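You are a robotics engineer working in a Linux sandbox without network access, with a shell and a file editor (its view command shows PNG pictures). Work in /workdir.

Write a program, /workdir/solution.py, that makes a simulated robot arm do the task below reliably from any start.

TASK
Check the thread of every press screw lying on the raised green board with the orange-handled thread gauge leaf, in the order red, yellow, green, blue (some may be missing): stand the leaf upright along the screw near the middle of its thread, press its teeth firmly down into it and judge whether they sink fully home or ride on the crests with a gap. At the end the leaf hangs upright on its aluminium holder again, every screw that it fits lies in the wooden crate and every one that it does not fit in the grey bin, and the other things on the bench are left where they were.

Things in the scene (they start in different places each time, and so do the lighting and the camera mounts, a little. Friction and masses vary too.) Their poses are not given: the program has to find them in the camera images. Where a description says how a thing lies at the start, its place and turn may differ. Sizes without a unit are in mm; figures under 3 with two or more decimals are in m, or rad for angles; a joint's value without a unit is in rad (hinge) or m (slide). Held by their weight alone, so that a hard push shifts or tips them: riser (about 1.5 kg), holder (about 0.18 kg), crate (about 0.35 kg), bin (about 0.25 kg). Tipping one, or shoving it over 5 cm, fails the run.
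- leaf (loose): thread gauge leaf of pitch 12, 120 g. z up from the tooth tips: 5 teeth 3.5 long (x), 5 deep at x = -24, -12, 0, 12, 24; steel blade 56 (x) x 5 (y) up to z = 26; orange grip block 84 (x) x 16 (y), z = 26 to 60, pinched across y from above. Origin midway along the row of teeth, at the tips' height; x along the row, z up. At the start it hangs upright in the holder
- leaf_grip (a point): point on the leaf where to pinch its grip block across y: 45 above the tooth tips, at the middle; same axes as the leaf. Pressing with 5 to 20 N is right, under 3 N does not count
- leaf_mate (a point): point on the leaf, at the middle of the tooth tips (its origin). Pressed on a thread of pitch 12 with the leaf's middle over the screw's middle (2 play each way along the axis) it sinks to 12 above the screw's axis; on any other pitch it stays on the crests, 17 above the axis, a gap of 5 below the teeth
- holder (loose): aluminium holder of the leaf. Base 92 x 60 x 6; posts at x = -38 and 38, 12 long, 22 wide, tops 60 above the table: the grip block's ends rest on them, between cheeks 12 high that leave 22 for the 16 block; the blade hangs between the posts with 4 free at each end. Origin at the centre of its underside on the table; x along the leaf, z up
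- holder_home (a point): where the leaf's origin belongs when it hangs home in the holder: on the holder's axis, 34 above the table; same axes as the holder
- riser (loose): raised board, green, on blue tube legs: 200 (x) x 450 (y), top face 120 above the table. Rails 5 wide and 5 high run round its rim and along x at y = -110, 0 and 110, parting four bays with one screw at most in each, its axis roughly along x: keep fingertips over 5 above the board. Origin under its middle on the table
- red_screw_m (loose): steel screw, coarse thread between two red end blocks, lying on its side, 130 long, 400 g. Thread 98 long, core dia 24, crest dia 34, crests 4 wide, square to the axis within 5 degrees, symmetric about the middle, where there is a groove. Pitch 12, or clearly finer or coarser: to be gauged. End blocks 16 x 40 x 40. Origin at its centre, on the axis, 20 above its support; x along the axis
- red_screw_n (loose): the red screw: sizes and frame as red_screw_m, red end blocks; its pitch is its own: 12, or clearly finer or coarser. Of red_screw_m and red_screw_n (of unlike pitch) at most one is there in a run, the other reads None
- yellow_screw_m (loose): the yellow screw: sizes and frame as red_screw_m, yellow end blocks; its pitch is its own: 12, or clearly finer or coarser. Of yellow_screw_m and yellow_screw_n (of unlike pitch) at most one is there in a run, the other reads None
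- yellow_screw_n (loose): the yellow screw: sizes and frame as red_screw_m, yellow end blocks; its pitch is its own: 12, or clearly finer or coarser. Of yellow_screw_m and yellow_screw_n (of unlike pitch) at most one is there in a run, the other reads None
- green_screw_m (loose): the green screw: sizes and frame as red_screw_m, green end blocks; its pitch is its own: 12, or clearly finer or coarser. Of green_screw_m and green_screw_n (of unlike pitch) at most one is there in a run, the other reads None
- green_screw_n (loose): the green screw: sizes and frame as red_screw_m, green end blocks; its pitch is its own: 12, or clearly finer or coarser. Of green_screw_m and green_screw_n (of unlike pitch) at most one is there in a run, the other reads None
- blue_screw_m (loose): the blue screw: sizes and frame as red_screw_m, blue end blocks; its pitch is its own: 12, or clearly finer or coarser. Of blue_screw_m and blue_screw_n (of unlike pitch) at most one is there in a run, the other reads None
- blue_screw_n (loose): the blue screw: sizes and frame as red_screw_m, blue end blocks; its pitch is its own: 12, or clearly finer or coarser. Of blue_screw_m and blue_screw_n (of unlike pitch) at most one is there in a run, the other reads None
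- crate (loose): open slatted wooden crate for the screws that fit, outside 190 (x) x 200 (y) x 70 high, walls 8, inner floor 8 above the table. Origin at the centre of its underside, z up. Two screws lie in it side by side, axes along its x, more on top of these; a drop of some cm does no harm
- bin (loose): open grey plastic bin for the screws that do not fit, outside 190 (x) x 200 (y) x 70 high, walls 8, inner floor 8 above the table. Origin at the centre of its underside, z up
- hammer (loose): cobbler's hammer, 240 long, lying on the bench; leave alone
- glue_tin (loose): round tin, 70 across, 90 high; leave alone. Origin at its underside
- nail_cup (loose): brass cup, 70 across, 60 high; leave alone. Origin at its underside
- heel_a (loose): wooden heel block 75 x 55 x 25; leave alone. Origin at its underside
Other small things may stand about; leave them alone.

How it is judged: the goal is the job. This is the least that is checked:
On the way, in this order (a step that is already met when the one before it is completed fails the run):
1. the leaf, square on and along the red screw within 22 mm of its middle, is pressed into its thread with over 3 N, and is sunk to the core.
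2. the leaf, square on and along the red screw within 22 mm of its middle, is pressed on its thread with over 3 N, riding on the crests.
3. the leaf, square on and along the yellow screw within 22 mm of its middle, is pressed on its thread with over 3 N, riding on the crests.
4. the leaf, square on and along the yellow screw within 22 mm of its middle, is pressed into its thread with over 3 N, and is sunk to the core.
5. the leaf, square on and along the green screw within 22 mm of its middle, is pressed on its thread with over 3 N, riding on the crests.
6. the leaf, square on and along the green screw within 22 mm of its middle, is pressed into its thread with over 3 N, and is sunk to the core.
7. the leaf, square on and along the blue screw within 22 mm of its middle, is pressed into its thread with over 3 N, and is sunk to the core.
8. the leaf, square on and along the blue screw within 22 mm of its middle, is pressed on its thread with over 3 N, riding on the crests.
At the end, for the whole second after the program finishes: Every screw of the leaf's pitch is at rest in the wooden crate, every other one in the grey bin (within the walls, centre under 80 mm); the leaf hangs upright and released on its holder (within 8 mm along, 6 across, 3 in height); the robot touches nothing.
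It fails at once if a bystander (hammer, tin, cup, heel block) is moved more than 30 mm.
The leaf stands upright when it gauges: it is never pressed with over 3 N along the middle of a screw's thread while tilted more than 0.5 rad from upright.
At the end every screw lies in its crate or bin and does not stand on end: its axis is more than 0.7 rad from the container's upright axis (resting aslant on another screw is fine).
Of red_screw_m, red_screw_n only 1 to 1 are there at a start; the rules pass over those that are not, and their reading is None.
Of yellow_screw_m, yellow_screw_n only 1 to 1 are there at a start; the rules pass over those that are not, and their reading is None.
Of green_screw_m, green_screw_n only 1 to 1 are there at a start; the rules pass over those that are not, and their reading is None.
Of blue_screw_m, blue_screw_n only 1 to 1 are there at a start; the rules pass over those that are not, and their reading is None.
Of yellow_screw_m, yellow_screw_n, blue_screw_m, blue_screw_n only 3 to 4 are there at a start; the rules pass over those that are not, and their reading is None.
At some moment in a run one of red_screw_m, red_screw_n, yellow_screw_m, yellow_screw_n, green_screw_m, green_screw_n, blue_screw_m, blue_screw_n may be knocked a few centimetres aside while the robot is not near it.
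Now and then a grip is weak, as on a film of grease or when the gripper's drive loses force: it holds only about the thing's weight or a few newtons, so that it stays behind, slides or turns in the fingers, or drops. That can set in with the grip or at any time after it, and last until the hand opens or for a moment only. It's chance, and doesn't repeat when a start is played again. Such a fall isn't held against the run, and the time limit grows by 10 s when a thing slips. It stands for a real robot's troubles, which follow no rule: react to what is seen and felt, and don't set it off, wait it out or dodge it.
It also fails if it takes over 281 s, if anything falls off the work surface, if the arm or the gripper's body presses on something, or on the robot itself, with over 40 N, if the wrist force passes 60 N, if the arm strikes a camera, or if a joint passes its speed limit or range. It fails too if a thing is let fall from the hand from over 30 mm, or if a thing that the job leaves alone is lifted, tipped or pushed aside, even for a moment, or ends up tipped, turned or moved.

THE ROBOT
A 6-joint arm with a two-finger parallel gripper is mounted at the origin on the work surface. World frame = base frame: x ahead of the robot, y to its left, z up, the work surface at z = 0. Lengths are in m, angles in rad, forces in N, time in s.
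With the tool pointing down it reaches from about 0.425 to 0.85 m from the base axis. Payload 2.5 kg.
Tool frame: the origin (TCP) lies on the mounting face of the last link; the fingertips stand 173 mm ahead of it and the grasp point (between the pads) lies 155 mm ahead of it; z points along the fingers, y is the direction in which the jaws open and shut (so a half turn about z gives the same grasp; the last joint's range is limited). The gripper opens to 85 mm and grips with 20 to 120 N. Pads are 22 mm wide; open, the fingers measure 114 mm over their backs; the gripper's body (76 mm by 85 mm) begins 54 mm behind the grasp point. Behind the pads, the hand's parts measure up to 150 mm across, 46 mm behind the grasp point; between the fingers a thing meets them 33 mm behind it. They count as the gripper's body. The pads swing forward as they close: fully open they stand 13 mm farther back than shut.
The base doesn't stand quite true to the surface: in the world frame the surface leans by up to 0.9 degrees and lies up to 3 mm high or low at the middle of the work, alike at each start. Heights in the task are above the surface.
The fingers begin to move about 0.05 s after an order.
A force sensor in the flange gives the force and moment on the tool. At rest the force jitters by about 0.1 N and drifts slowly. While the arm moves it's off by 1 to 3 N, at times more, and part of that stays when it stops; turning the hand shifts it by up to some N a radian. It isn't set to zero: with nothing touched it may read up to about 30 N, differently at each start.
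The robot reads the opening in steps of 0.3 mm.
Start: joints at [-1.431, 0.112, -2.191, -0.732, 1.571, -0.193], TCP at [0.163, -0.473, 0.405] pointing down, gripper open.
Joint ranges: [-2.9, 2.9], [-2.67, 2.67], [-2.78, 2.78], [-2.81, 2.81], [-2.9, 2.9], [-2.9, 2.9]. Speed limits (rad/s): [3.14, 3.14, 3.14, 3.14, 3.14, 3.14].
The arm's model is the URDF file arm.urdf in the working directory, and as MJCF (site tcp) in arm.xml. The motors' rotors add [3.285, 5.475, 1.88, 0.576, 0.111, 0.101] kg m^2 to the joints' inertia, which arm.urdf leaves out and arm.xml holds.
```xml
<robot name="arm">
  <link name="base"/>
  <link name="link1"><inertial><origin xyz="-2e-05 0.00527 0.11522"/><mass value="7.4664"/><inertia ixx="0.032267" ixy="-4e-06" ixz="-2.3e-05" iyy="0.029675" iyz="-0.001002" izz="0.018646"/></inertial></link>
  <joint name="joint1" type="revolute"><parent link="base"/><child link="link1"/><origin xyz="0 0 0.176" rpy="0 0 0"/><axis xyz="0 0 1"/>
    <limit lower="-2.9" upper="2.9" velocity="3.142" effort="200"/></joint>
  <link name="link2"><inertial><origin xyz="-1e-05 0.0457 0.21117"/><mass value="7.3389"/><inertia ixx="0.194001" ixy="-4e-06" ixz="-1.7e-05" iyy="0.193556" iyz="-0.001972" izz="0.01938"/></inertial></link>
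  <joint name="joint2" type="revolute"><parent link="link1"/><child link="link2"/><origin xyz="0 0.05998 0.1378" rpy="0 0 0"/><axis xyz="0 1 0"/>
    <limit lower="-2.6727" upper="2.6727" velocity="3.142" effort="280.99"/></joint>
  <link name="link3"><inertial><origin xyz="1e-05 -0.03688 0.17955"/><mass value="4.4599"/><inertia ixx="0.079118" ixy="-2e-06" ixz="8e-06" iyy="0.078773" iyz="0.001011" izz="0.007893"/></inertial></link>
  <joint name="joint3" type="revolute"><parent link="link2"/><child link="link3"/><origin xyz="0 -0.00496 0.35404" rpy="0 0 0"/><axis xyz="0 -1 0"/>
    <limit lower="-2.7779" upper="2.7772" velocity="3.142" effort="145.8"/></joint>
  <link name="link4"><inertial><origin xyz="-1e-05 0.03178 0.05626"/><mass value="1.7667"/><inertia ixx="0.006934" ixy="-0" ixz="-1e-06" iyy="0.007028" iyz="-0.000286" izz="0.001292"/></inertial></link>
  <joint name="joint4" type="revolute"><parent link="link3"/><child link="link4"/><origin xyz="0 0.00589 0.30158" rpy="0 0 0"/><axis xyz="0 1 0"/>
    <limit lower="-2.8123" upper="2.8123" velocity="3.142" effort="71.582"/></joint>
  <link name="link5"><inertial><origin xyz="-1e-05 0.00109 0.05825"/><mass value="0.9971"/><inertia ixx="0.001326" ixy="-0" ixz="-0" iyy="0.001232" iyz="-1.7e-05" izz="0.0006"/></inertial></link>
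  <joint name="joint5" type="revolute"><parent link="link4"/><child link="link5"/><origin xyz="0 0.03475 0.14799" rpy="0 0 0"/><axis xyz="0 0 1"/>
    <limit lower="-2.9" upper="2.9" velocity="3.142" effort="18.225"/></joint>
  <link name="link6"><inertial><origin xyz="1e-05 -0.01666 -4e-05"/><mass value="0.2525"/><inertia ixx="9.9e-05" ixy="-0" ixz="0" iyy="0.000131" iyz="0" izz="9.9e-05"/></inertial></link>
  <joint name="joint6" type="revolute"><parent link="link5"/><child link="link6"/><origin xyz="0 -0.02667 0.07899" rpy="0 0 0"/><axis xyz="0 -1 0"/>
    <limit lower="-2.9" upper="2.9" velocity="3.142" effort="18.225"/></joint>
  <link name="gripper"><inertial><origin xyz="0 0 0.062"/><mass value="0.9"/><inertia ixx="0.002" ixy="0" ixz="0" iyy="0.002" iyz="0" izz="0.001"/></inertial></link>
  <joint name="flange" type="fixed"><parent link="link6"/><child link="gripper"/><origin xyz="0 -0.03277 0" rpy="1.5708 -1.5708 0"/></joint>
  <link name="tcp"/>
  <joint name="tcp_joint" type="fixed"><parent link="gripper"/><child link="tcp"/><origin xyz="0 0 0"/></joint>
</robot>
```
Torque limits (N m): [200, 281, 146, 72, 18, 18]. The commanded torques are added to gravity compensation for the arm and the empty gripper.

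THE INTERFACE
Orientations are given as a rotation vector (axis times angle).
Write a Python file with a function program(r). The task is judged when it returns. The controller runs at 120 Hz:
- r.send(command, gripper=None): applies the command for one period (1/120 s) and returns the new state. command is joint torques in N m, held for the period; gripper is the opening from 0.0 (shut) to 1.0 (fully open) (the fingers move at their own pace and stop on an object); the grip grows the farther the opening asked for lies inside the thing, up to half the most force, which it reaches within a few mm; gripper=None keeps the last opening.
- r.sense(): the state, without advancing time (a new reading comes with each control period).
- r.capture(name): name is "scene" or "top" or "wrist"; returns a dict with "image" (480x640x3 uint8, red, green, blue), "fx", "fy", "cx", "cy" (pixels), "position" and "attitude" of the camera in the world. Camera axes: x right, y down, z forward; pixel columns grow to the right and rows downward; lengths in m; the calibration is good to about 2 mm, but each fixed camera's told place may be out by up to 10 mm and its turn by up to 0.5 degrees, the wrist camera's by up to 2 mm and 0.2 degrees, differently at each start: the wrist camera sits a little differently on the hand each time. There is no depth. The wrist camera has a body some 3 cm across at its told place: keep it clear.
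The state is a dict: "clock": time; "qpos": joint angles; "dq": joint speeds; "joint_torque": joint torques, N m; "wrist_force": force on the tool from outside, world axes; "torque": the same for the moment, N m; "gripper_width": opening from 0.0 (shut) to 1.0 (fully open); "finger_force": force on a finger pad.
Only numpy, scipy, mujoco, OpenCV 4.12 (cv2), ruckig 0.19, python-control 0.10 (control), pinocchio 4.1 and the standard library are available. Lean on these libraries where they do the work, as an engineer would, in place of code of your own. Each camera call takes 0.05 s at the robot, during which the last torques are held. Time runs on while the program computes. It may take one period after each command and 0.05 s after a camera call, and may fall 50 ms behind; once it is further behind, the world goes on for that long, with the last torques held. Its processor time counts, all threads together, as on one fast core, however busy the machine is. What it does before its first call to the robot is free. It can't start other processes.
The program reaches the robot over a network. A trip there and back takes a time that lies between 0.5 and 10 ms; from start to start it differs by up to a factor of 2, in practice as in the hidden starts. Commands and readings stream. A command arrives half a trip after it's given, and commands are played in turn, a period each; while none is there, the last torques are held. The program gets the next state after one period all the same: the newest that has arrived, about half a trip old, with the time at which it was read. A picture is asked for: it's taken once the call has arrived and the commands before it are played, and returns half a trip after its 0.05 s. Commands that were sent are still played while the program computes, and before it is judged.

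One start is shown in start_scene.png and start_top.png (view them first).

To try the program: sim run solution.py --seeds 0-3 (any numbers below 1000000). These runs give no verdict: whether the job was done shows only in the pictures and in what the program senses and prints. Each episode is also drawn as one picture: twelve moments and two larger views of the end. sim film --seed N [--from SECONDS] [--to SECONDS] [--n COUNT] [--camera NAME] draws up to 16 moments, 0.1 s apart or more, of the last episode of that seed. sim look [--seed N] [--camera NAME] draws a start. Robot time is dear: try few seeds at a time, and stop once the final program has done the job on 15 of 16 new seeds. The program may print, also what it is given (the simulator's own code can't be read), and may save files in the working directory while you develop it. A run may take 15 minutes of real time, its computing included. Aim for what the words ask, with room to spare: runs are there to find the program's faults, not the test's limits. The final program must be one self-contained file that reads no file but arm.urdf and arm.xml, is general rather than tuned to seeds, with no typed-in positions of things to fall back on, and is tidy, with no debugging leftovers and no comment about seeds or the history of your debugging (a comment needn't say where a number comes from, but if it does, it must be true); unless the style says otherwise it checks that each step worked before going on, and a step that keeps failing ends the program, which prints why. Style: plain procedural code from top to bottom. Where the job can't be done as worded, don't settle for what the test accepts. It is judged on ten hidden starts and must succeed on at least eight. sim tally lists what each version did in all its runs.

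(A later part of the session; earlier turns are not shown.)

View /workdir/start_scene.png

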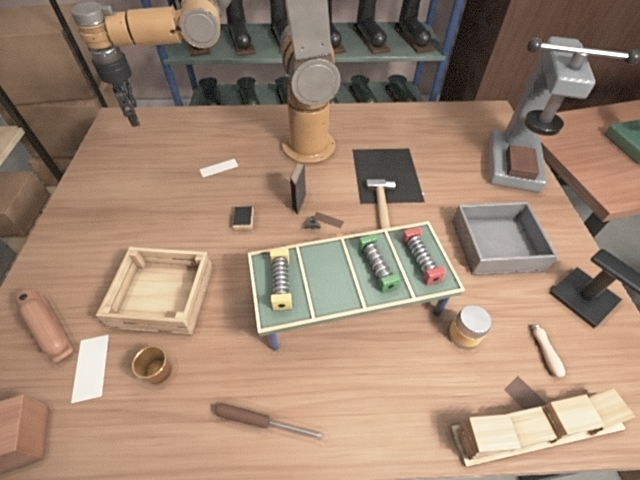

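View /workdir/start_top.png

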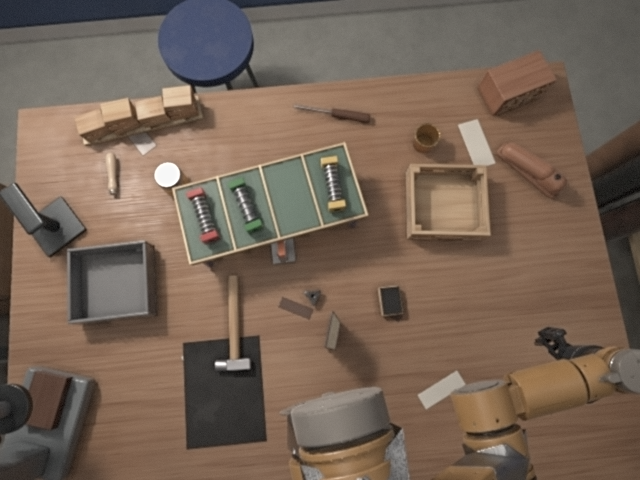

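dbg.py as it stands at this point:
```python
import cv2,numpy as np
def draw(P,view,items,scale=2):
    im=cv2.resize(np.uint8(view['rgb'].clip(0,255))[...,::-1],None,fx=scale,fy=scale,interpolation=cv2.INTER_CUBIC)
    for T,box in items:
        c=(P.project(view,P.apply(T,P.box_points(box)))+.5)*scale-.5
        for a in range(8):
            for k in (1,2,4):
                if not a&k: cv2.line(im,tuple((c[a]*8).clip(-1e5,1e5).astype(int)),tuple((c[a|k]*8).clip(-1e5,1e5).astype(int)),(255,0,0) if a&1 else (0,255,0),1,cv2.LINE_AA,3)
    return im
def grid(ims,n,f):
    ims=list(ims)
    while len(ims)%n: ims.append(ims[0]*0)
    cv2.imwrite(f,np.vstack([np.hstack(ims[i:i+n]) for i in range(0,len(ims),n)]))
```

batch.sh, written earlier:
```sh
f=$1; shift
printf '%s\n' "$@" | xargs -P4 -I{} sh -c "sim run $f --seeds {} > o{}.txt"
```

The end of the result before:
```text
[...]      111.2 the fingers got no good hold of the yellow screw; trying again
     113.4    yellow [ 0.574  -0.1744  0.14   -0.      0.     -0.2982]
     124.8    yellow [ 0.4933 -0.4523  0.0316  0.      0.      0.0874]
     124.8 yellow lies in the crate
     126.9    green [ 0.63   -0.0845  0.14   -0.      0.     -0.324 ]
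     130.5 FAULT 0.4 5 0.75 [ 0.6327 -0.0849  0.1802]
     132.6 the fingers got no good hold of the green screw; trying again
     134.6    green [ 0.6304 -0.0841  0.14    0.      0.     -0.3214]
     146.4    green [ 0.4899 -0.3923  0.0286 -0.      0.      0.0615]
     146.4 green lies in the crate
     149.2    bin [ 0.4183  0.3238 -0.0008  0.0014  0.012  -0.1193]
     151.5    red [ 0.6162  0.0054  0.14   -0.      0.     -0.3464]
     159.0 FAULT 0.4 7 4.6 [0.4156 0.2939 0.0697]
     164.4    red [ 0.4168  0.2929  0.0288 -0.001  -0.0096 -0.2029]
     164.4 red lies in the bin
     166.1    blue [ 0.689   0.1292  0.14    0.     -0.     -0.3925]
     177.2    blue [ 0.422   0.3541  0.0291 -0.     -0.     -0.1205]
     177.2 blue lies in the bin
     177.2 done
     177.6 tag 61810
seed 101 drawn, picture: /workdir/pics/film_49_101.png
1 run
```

```bash
cd /workdir && sed -n 1,85p solution.py; sed -n '/^def servo/,/^# =* pictures/p' solution.py; sed -n '/^# =* sorting/,$p' solution.py; awk 'length>120{print FILENAME":"FNR": "length}' solution.py; python3 - <<'E'
import ast,re
s=open('solution.py').read(); t=ast.parse(s)
names=[n.name for n in t.body if isinstance(n,ast.FunctionDef)]+[x.id for n in t.body if isinstance(n,ast.Assign) for tg in n.targets for x in ast.walk(tg) if isinstance(x,ast.Name)]
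print('unused',[n for n in names if len(re.findall(r'\b'+n+r'\b',s))<2])
E
```

```text
"""Gauge the press screws with the thread gauge leaf and sort them into crate and bin.

The board may overhang the leaf, which then can't be lifted off its holder. In that case the holder is
drawn out, and the riser eased back if need be, each by less than 5 cm, and both are put back afterwards.

Poses are 4x4 matrices, lengths are in metres. The "hand" frame has its origin at the
grasp point, z up the fingers towards the wrist, y along the jaws and x towards the camera.
"""
import itertools

import cv2
import mujoco
import numpy as np
import ruckig
from numpy.linalg import inv, norm
from scipy.optimize import least_squares
from scipy.spatial.transform import Rotation

# ---------------------------------------------------------------- the robot
DT = 1 / 120
GRASP_AHEAD = 0.155
FULL_OPENING = 0.085
COULOMB = np.array([2.7, 5.5, 2.3, 1.6, 0.34, 0.35])    # joint friction, identified from test moves
VISCOUS = np.array([2.8, 4.2, 1.7, 1.1, 0.18, 0.18])
KP, KD, KI = 450.0, 34.0, 2200.0                         # per unit of inertia
TORQUE_LIMIT = np.array([200, 281, 146, 72, 18, 18]) * 0.9
JOINT_MARGIN = 0.05
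OVERLOAD = 30.0               # force at which a standing hand gives way
TRAVEL_HEIGHT = 0.25          # of the grasp point: a held leaf clears the screws on the board
CARRY_HEIGHT = 0.21           # the same for a held screw, which does less harm the lower it drops from
FINGERS_ROW = 298             # the fingers fill the wrist picture below this row

# ---------------------------------------------------------------- the things; a box is (centre, size)
BOARD_TOP, SCREW_AXIS, LEAF_HOME = 0.120, 0.020, 0.034
BOARD = ((0, 0, 0.1135), (0.200, 0.450, 0.023))
LEGS = [((x, y, 0.051), (0.025, 0.025, 0.102)) for x in (-0.08, 0.08) for y in (-0.2, 0.2)]
GRIP_BLOCK = ((0, 0, 0.043), (0.084, 0.016, 0.034))
HOLDER_BASE = ((0, 0, 0.003), (0.092, 0.060, 0.006))
HOLDER_POSTS = [((x, 0, 0.039), (0.014, 0.030, 0.068)) for x in (-0.038, 0.038)]
END_BLOCKS = [((x, 0, 0), (0.015, 0.039, 0.039)) for x in (-0.057, 0.057)]    # less their bevels
CONTAINER = ((0, 0, 0.035), (0.205, 0.215, 0.070))
THREAD = ((0, 0, 0), (0.094, 0.030, 0.028))
RAILS = ([((0, y, 0.1225), (0.190, 0.005, 0.005)) for y in (-0.2225, -0.11, 0, 0.11, 0.2225)]
         + [((x, 0, 0.1225), (0.005, 0.440, 0.005)) for x in (-0.0975, 0.0975)])
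# The nearly shut hand: pads, inner links, outer links, knuckles, body, camera.
HAND_BOXES = [((0, 0, 0.001), (0.027, 0.054, 0.038)), ((0, 0, 0.038), (0.039, 0.058, 0.035)),
              ((0, 0, 0.035), (0.027, 0.088, 0.020)), ((0, 0, 0.072), (0.028, 0.132, 0.054)),
              ((0, 0, 0.090), (0.076, 0.085, 0.072)), ((0.073, -0.018, 0.126), (0.034, 0.034, 0.034))]
# The finger that hides part of a held leaf from the wrist camera.
NEAR_FINGER = [((0, -0.018, 0), (0.024, 0.020, 0.038)), ((0, -0.025, 0.040), (0.040, 0.034, 0.050))]
LEAF_MASS, SCREW_MASS = 0.12, 0.4

# ---------------------------------------------------------------- the job
TRIES = 6                                   # of any step, before the program gives up
PRESS_FORCE = 8.0
LIFT_LIMIT = 30.0                           # force change allowed on lifting, which releases any contact force
LEAF_OPENING, SCREW_OPENING = 0.024, 0.046
NARROW_OPENING = 0.038                      # lets a finger slip between two screws that lie close together
SCREW_GRIP_HEIGHT = 0.006                   # above the axis, which keeps the fingertips clear of the rails
# Grasp points (x, z) on the leaf, best first; the later ones keep the hand farther from the board.
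LIFT_GRIPS = [(0, 0.045), (-0.006, 0.05), (-0.012, 0.052), (-0.017, 0.054)]
SLIDE_GRIPS = LIFT_GRIPS + [(-0.024, 0.061), (-0.03, 0.061), (-0.036, 0.062), (-0.038, 0.067), (-0.04, 0.072)]
LEAF_ROOM, LEAST_ROOM = 0.005, 0.002        # between leaf and board: wanted, and just acceptable
SHIFTS = (0.015, 0.025, 0.035, 0.042, 0.047)    # of riser or holder; the last only as a last resort
SLIP_PIXELS = 5.0                           # a held leaf that moves more in the wrist picture has slipped
MAP_HALF, MAP_CELL = (0.3, 0.34), 0.002     # of the map of other things round the board

# Colours as weights on (red, green, blue); each is large on the thing that it is named for.
COLOURS = {"red": (1, -1, 0), "yellow": (0, 1, -1), "green": (-0.5, 1, -0.5), "blue": (-0.5, -0.5, 1)}
BRIGHT, GREY, BOARD_GREEN, PALE_WOOD = (0.4, 0.4, 0.2), (-1, 0, 1), (-1, 1, 0), (-1, 2, -1)

MODEL = mujoco.MjModel.from_xml_path("arm.xml")
MODEL.opt.gravity[:] = 0      # the robot compensates gravity itself
DATA = mujoco.MjData(MODEL)
cv2.setNumThreads(1)

arm = {}                      # the robot, its last state and the controller's memory
world = {}                    # what has been measured so far


# ================================================================ geometry
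def pose(x=0.0, y=0.0, z=0.0, yaw=0.0, pitch=0.0, roll=0.0):
    T = np.eye(4)
    T[:3, :3] = Rotation.from_euler("ZYX", [yaw, pitch, roll]).as_matrix()
    T[:3, 3] = x, y, z
def servo(q_next, integrate=True):
    """One period of computed-torque control towards q_next."""
    q_target = target_joints()
    q, dq = arm["state"]["qpos"], arm["state"]["dq"]
    speed = (q_next - q_target) / DT
    error = q_target - arm["speed"] * DT - q         # the reading is about a period old
    if integrate:
        arm["integral"] += error * DT
    DATA.qpos[:], DATA.qvel[:] = q, speed
    DATA.qacc[:] = (np.clip((speed - arm["speed"]) / DT, -10, 10)
                    + KP * error + KD * (arm["speed"] - dq) + KI * arm["integral"])
    mujoco.mj_inverse(MODEL, DATA)
    torque = DATA.qfrc_inverse + 0.85 * COULOMB * np.tanh(speed / 0.004) + VISCOUS * speed
    arm.update(target=q_next, speed=speed)
    send(torque)


def giving_way(q):
    """The joint target q, stepped along with the force on the hand if that is too great."""
    push = arm["force"] - arm["unloaded"]
    if norm(push) < OVERLOAD:
        return q
    return q + np.linalg.solve(pose_and_jacobian(q)[1], np.r_[0.0004 * push / norm(push), 0, 0, 0])


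def hold(seconds, integrate=True):
    """Stand still; returns the mean wrist force over the last half of the time."""
    forces = []
    for _ in range(round(seconds / DT)):
        servo(giving_way(target_joints()), integrate)
        forces.append(arm["state"]["wrist_force"])
    return np.mean(forces[len(forces) // 2:], axis=0)


def progress(speed, acceleration):
    """Jerk-limited samples from 0 to 1, one for each control period."""
    goal, trajectory = ruckig.InputParameter(1), ruckig.Trajectory(1)
    goal.target_position = [1.0]
    goal.max_velocity, goal.max_acceleration, goal.max_jerk = [speed], [acceleration], [8 * acceleration]
    ruckig.Ruckig(1).calculate(goal, trajectory)
    for t in np.arange(DT, trajectory.duration + DT, DT):
        yield trajectory.at_time(min(t, trajectory.duration))[0][0]


def move_line(T, speed=0.25, limit=15.0, zero=None):
    """Move the hand straight to T. Returns False if a force of over `limit` stopped it; a push ahead doesn't."""
    if joints_for(T) is None:
        raise RuntimeError(f"the hand can't reach {T[:3, 3].round(3)}")
    start = hand_pose(target_joints())
    zero = arm["force"] if zero is None else zero
    way = to_vector(inv(start) @ T)
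    length = max(norm(way[:3]), 0.2 * norm(way[3:]), 1e-4)
    ahead = (T - start)[:3, 3] / length
    for share in progress(speed / length, min(1.0, 8 * speed) / length):
        servo(solve_joints(start @ from_vector(share * way), arm["target"], 2)[0])
        push = arm["force"] - zero
        if norm(push - max(push @ ahead, 0) * ahead) > limit:
            return False
    return True


def move_clear(T, speed=0.25, limit=15.0):
    """A straight move on which nothing should be touched."""
    if not move_line(T, speed, limit):
        raise RuntimeError(f"the hand met something unexpected at {hand()[:3, 3].round(3)}")


def rise(height=TRAVEL_HEIGHT):
    now = hand_pose(target_joints())
    if height_of(now) < height - 0.002:
        move_clear(raised(now, height - height_of(now)), limit=LIFT_LIMIT)


def travel(T):
    """Swing through free space to T, which is about at travel height or above."""
    goal = joints_for(T)
    if goal is None:
        raise RuntimeError(f"the hand can't reach {T[:3, 3].round(3)}")
    rise(min(TRAVEL_HEIGHT, height_of(T)))
    start = target_joints()
    length = max(np.abs((goal - start) * (1, 1, 1, 0.8, 0.6, 0.55)).max(), 1e-3)
    speed, acceleration = (0.6, 1.0) if arm["load"] else (1.0, 2.8)
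    for share in progress(speed / length, acceleration / length):
        servo(start + share * (goal - start))


def go_above(T, height=TRAVEL_HEIGHT):
    travel(raised(T, height - height_of(T)))


def set_jaws(width):
    """Order an opening and wait until the fingers have stopped."""
    arm["jaws"] = width
    hold(0.15)
    for _ in range(25):
        before = opening()
        hold(0.1)
        if abs(opening() - before) < 0.0004:
            break


def touch_down(T, force, speed=0.01):
    """Creep towards T until the hand bears on something with `force`, at rest. False if it reached T instead."""
    zero = hold(0.25)
    for _ in range(6):
        if move_line(T, speed, force, zero):
            return False
        if norm(hold(0.2, integrate=False) - zero) > 0.75 * force:
            return True
        speed = 0.004
    return False


# ================================================================ pictures
# ================================================================ sorting
def prepare_container(container):
    """Measure a container and choose two lanes, side by side on its floor, which the hand reaches past the board."""
    def room(lanes):
        places = lanes + [raised(lane, 0.04) for lane in lanes]
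        hands = [T @ pose(z=SCREW_GRIP_HEIGHT) for T in places]
        if any(joints_for(T) is None for T in hands):
            return -np.inf
        ends = np.vstack([apply(T, box_points(block)) for T in places for block in END_BLOCKS])
        gaps = [hand_clearance(T, world["board"]) - 0.008 for T in hands]
        return min(0.01, clearance(ends, world["board"]), *gaps)

    measure_container(container)
    layouts = [[world[container] @ pose(yaw=turn) @ pose(0, y + aside, 0.008 + SCREW_AXIS) for y in (-0.03, 0.03)]
               for turn in (0, np.pi / 2, -np.pi / 2) for aside in (0, -0.005, 0.005)]
    world["lanes"] = max(layouts, key=room)


def screws_in_lane(lane):
    return sum(np.all(abs((inv(lane) @ screw)[:3, 3]) < (0.1, 0.04, 0.07)) for screw in world["screws"].values())


def lies_in(container, screw):
    local = inv(world[container]) @ screw
    ends = apply(local, [(-0.057, 0, 0), (0.057, 0, 0)])
    return np.all(abs(ends[:, :2]) < (0.087, 0.092)) and local[2, 3] < 0.077


def screw_in_hand(name):
    """Whether the screw's end block shows where it belongs in front of the fingers."""
    view = take_picture("wrist")
    top_face = box_points(((0.057, 0, SCREW_AXIS - SCREW_GRIP_HEIGHT), (0.012, 0.036, 0)), np.linspace(-0.5, 0.5, 7))
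    pixels = np.float32(project(view, apply(view["hand"], top_face)))[None]
    share = cv2.remap(np.float32(colour_mask(view, name)), pixels, None, cv2.INTER_NEAREST).mean()
    return opening() > 0.02 and share > 0.7


def lift_screw(name, width):
    """Pinch a screw across the middle of its thread and lift it; False, with the hand open, if that fails."""
    T = world["screws"][name] @ pose(z=SCREW_GRIP_HEIGHT)
    set_jaws(width)
    go_above(T)
    move_clear(raised(T, max(0.04, 0.15 - height_of(T))), 0.2)
    if move_line(T, 0.06 if width == SCREW_OPENING else 0.03, 10.0):
        set_jaws(0.0)
        if opening() > 0.02 and grip_is_firm():
            arm["load"] = SCREW_MASS
            move_clear(raised(T, 0.004), 0.03, LIFT_LIMIT)
            if grip_is_firm():
                rise(CARRY_HEIGHT)
                if opening() > 0.02 and grip_is_firm():
                    return True
                if opening() > 0.02:
                    touch_down(T, 6.0, 0.05)
    print(f"the fingers got no good hold of the {name} screw; trying again")
    let_go(width)
    rise()
    return False


def set_screw_down(name, container):
    """Carry the screw to the emptier lane and let go only when it rests on the floor or on another screw."""
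    for attempt in range(TRIES):
        lane = sorted(world["lanes"], key=screws_in_lane)[attempt % 2]
        on_floor = lane @ pose(z=SCREW_GRIP_HEIGHT)
        T = raised(on_floor, 0.04 * screws_in_lane(lane))
        go_above(T, CARRY_HEIGHT)
        if opening() < 0.004:
            print(f"the {name} screw has dropped")
            let_go(SCREW_OPENING)
            prepare_container(container)
            return
        square = screw_in_hand(name)
        move_clear(raised(T, 0.075), 0.2)
        move_line(raised(T, 0.006), 0.07 if square else 0.025, 5.0, hold(0.1))
        touch_down(raised(on_floor, -0.004), 3.5, 0.015)
        screw = hand() @ pose(z=-SCREW_GRIP_HEIGHT)
        if height_of(screw) < 0.08 or not square:
            world["screws"][name] = screw
            let_go(SCREW_OPENING)
            return
        print(f"the {name} screw comes down too high in the {container}; looking again")
        prepare_container(container)
    raise RuntimeError(f"the {name} screw finds no place in the {container}")


def sort_screw(name, container):
    width = SCREW_OPENING
    for _ in range(TRIES):
        measure_screw(name)
        if lies_in(container, world["screws"][name]):
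            print(f"{name} lies in the {container}")
            return
        if lift_screw(name, width):
            set_screw_down(name, container)
        else:
            width = NARROW_OPENING
    raise RuntimeError(f"the {name} screw doesn't get into the {container}")


# ================================================================ the job
def program(r):
    state = r.sense()
    arm.update(robot=r, state=state, target=None, load=0, jaws=FULL_OPENING,
               force=state["wrist_force"], unloaded=state["wrist_force"])
    world.update(parked=hand(), held=None)
    try:
        survey()
        make_room()
        take_leaf()
        fits = {name: gauge(name) for name in world["screws"]}
        hang_leaf()
        put_holder_back()
        for container, wanted in (("crate", True), ("bin", False)):
            names = [name for name in fits if fits[name] == wanted]
            if names:
                prepare_container(container)
            for name in names:
                sort_screw(name, container)
        put_riser_back()
        print("done")
    except RuntimeError as reason:
        print("stopped:", reason)
    hold(0.3)
    rest()
unused []
```

```bash
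cd /workdir && sed -i 's/    state = r.sense()/    state = r.send(np.zeros(6))/; s/height_of(screw) < 0.08 or not square/height_of(screw) < 0.084 or not square/' solution.py && cat solution.py harness.py > dev.py && bash batch.sh solution.py 200 201 202 203; cat o200.txt o201.txt o202.txt o203.txt
cat > ends.py <<'E'
import sys,re,cv2,numpy as np
from dbg import grid
ims=[]
for s in sys.argv[1:]:
    im=cv2.imread(re.search(r'picture: (\S+)',open(f'o{s}.txt').read()).group(1))
    a=cv2.resize(im[:225,:300],None,fx=2,fy=2,interpolation=cv2.INTER_CUBIC); b=cv2.resize(im[450:675,900:],None,fx=2,fy=2,interpolation=cv2.INTER_CUBIC)
    r=np.hstack([a[90:],b[90:],im[675+45:675+405,600:]]).copy(); cv2.putText(r,s,(5,25),0,.9,(255,255,255),2); ims.append(r)
grid(ims,1,'m1.png')
E
python3 ends.py 200 201 202 203
```

View /workdir/m1.png

```text
seed 200: ran (101.37 s, 1.51 s of it while the program computed)
  peaks (forces smoothed over 0.04 s; joint_speed as a share of its limit): {'wrist_N': 8.36, 'joint_speed': 0.58}
  printed:
    screws on the board: red, green, blue
    red: the teeth go 4.9 mm below the crests: it fits
    green: the teeth go 4.9 mm below the crests: it fits
    blue: the teeth go 4.9 mm below the crests: it fits
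    red lies in the crate
    green lies in the crate
    blue lies in the crate
    done
seed 200 drawn, picture: /workdir/pics/film_52_200.png
1 run
seed 201: ran (122.19 s, 1.83 s of it while the program computed)
  peaks (forces smoothed over 0.04 s; joint_speed as a share of its limit): {'wrist_N': 7.78, 'joint_speed': 0.58}
  printed:
    screws on the board: red, green, blue
    the leaf is loose or askew in the fingers; seating it again
    red: the teeth go -0.1 mm below the crests: it does not fit
    green: the teeth go -0.1 mm below the crests: it does not fit
    blue: the teeth go -0.0 mm below the crests: it does not fit
    red lies in the bin
    green lies in the bin
    blue lies in the bin
    done
seed 201 drawn, picture: /workdir/pics/film_51_201.png
1 run
seed 202: ran (109.32 s, 2.1 s of it while the program computed)
  peaks (forces smoothed over 0.04 s; joint_speed as a share of its limit): {'wrist_N': 9.3, 'joint_speed': 0.58}
  printed:
    screws on the board: red, green, blue
    red: the teeth go 4.9 mm below the crests: it fits
    green: the teeth go 4.8 mm below the crests: it fits
    blue: the teeth go 0.0 mm below the crests: it does not fit
    red lies in the crate
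    green lies in the crate
    blue lies in the bin
    done
seed 202 drawn, picture: /workdir/pics/film_50_202.png
1 run
seed 203: ran (157.09 s, 2.02 s of it while the program computed)
  peaks (forces smoothed over 0.04 s; joint_speed as a share of its limit): {'wrist_N': 7.86, 'joint_speed': 0.58}
  printed:
    screws on the board: red, yellow, green, blue
    the board overhangs the leaf: drawing the holder out 18 mm
    red: the teeth go 4.9 mm below the crests: it fits
    yellow: the teeth go 0.0 mm below the crests: it does not fit
    green: the teeth go 4.9 mm below the crests: it fits
    blue: the teeth go 0.0 mm below the crests: it does not fit
    red lies in the crate
    green lies in the crate
    yellow lies in the bin
    blue lies in the bin
    done
seed 203 drawn, picture: /workdir/pics/film_53_203.png
1 run
```

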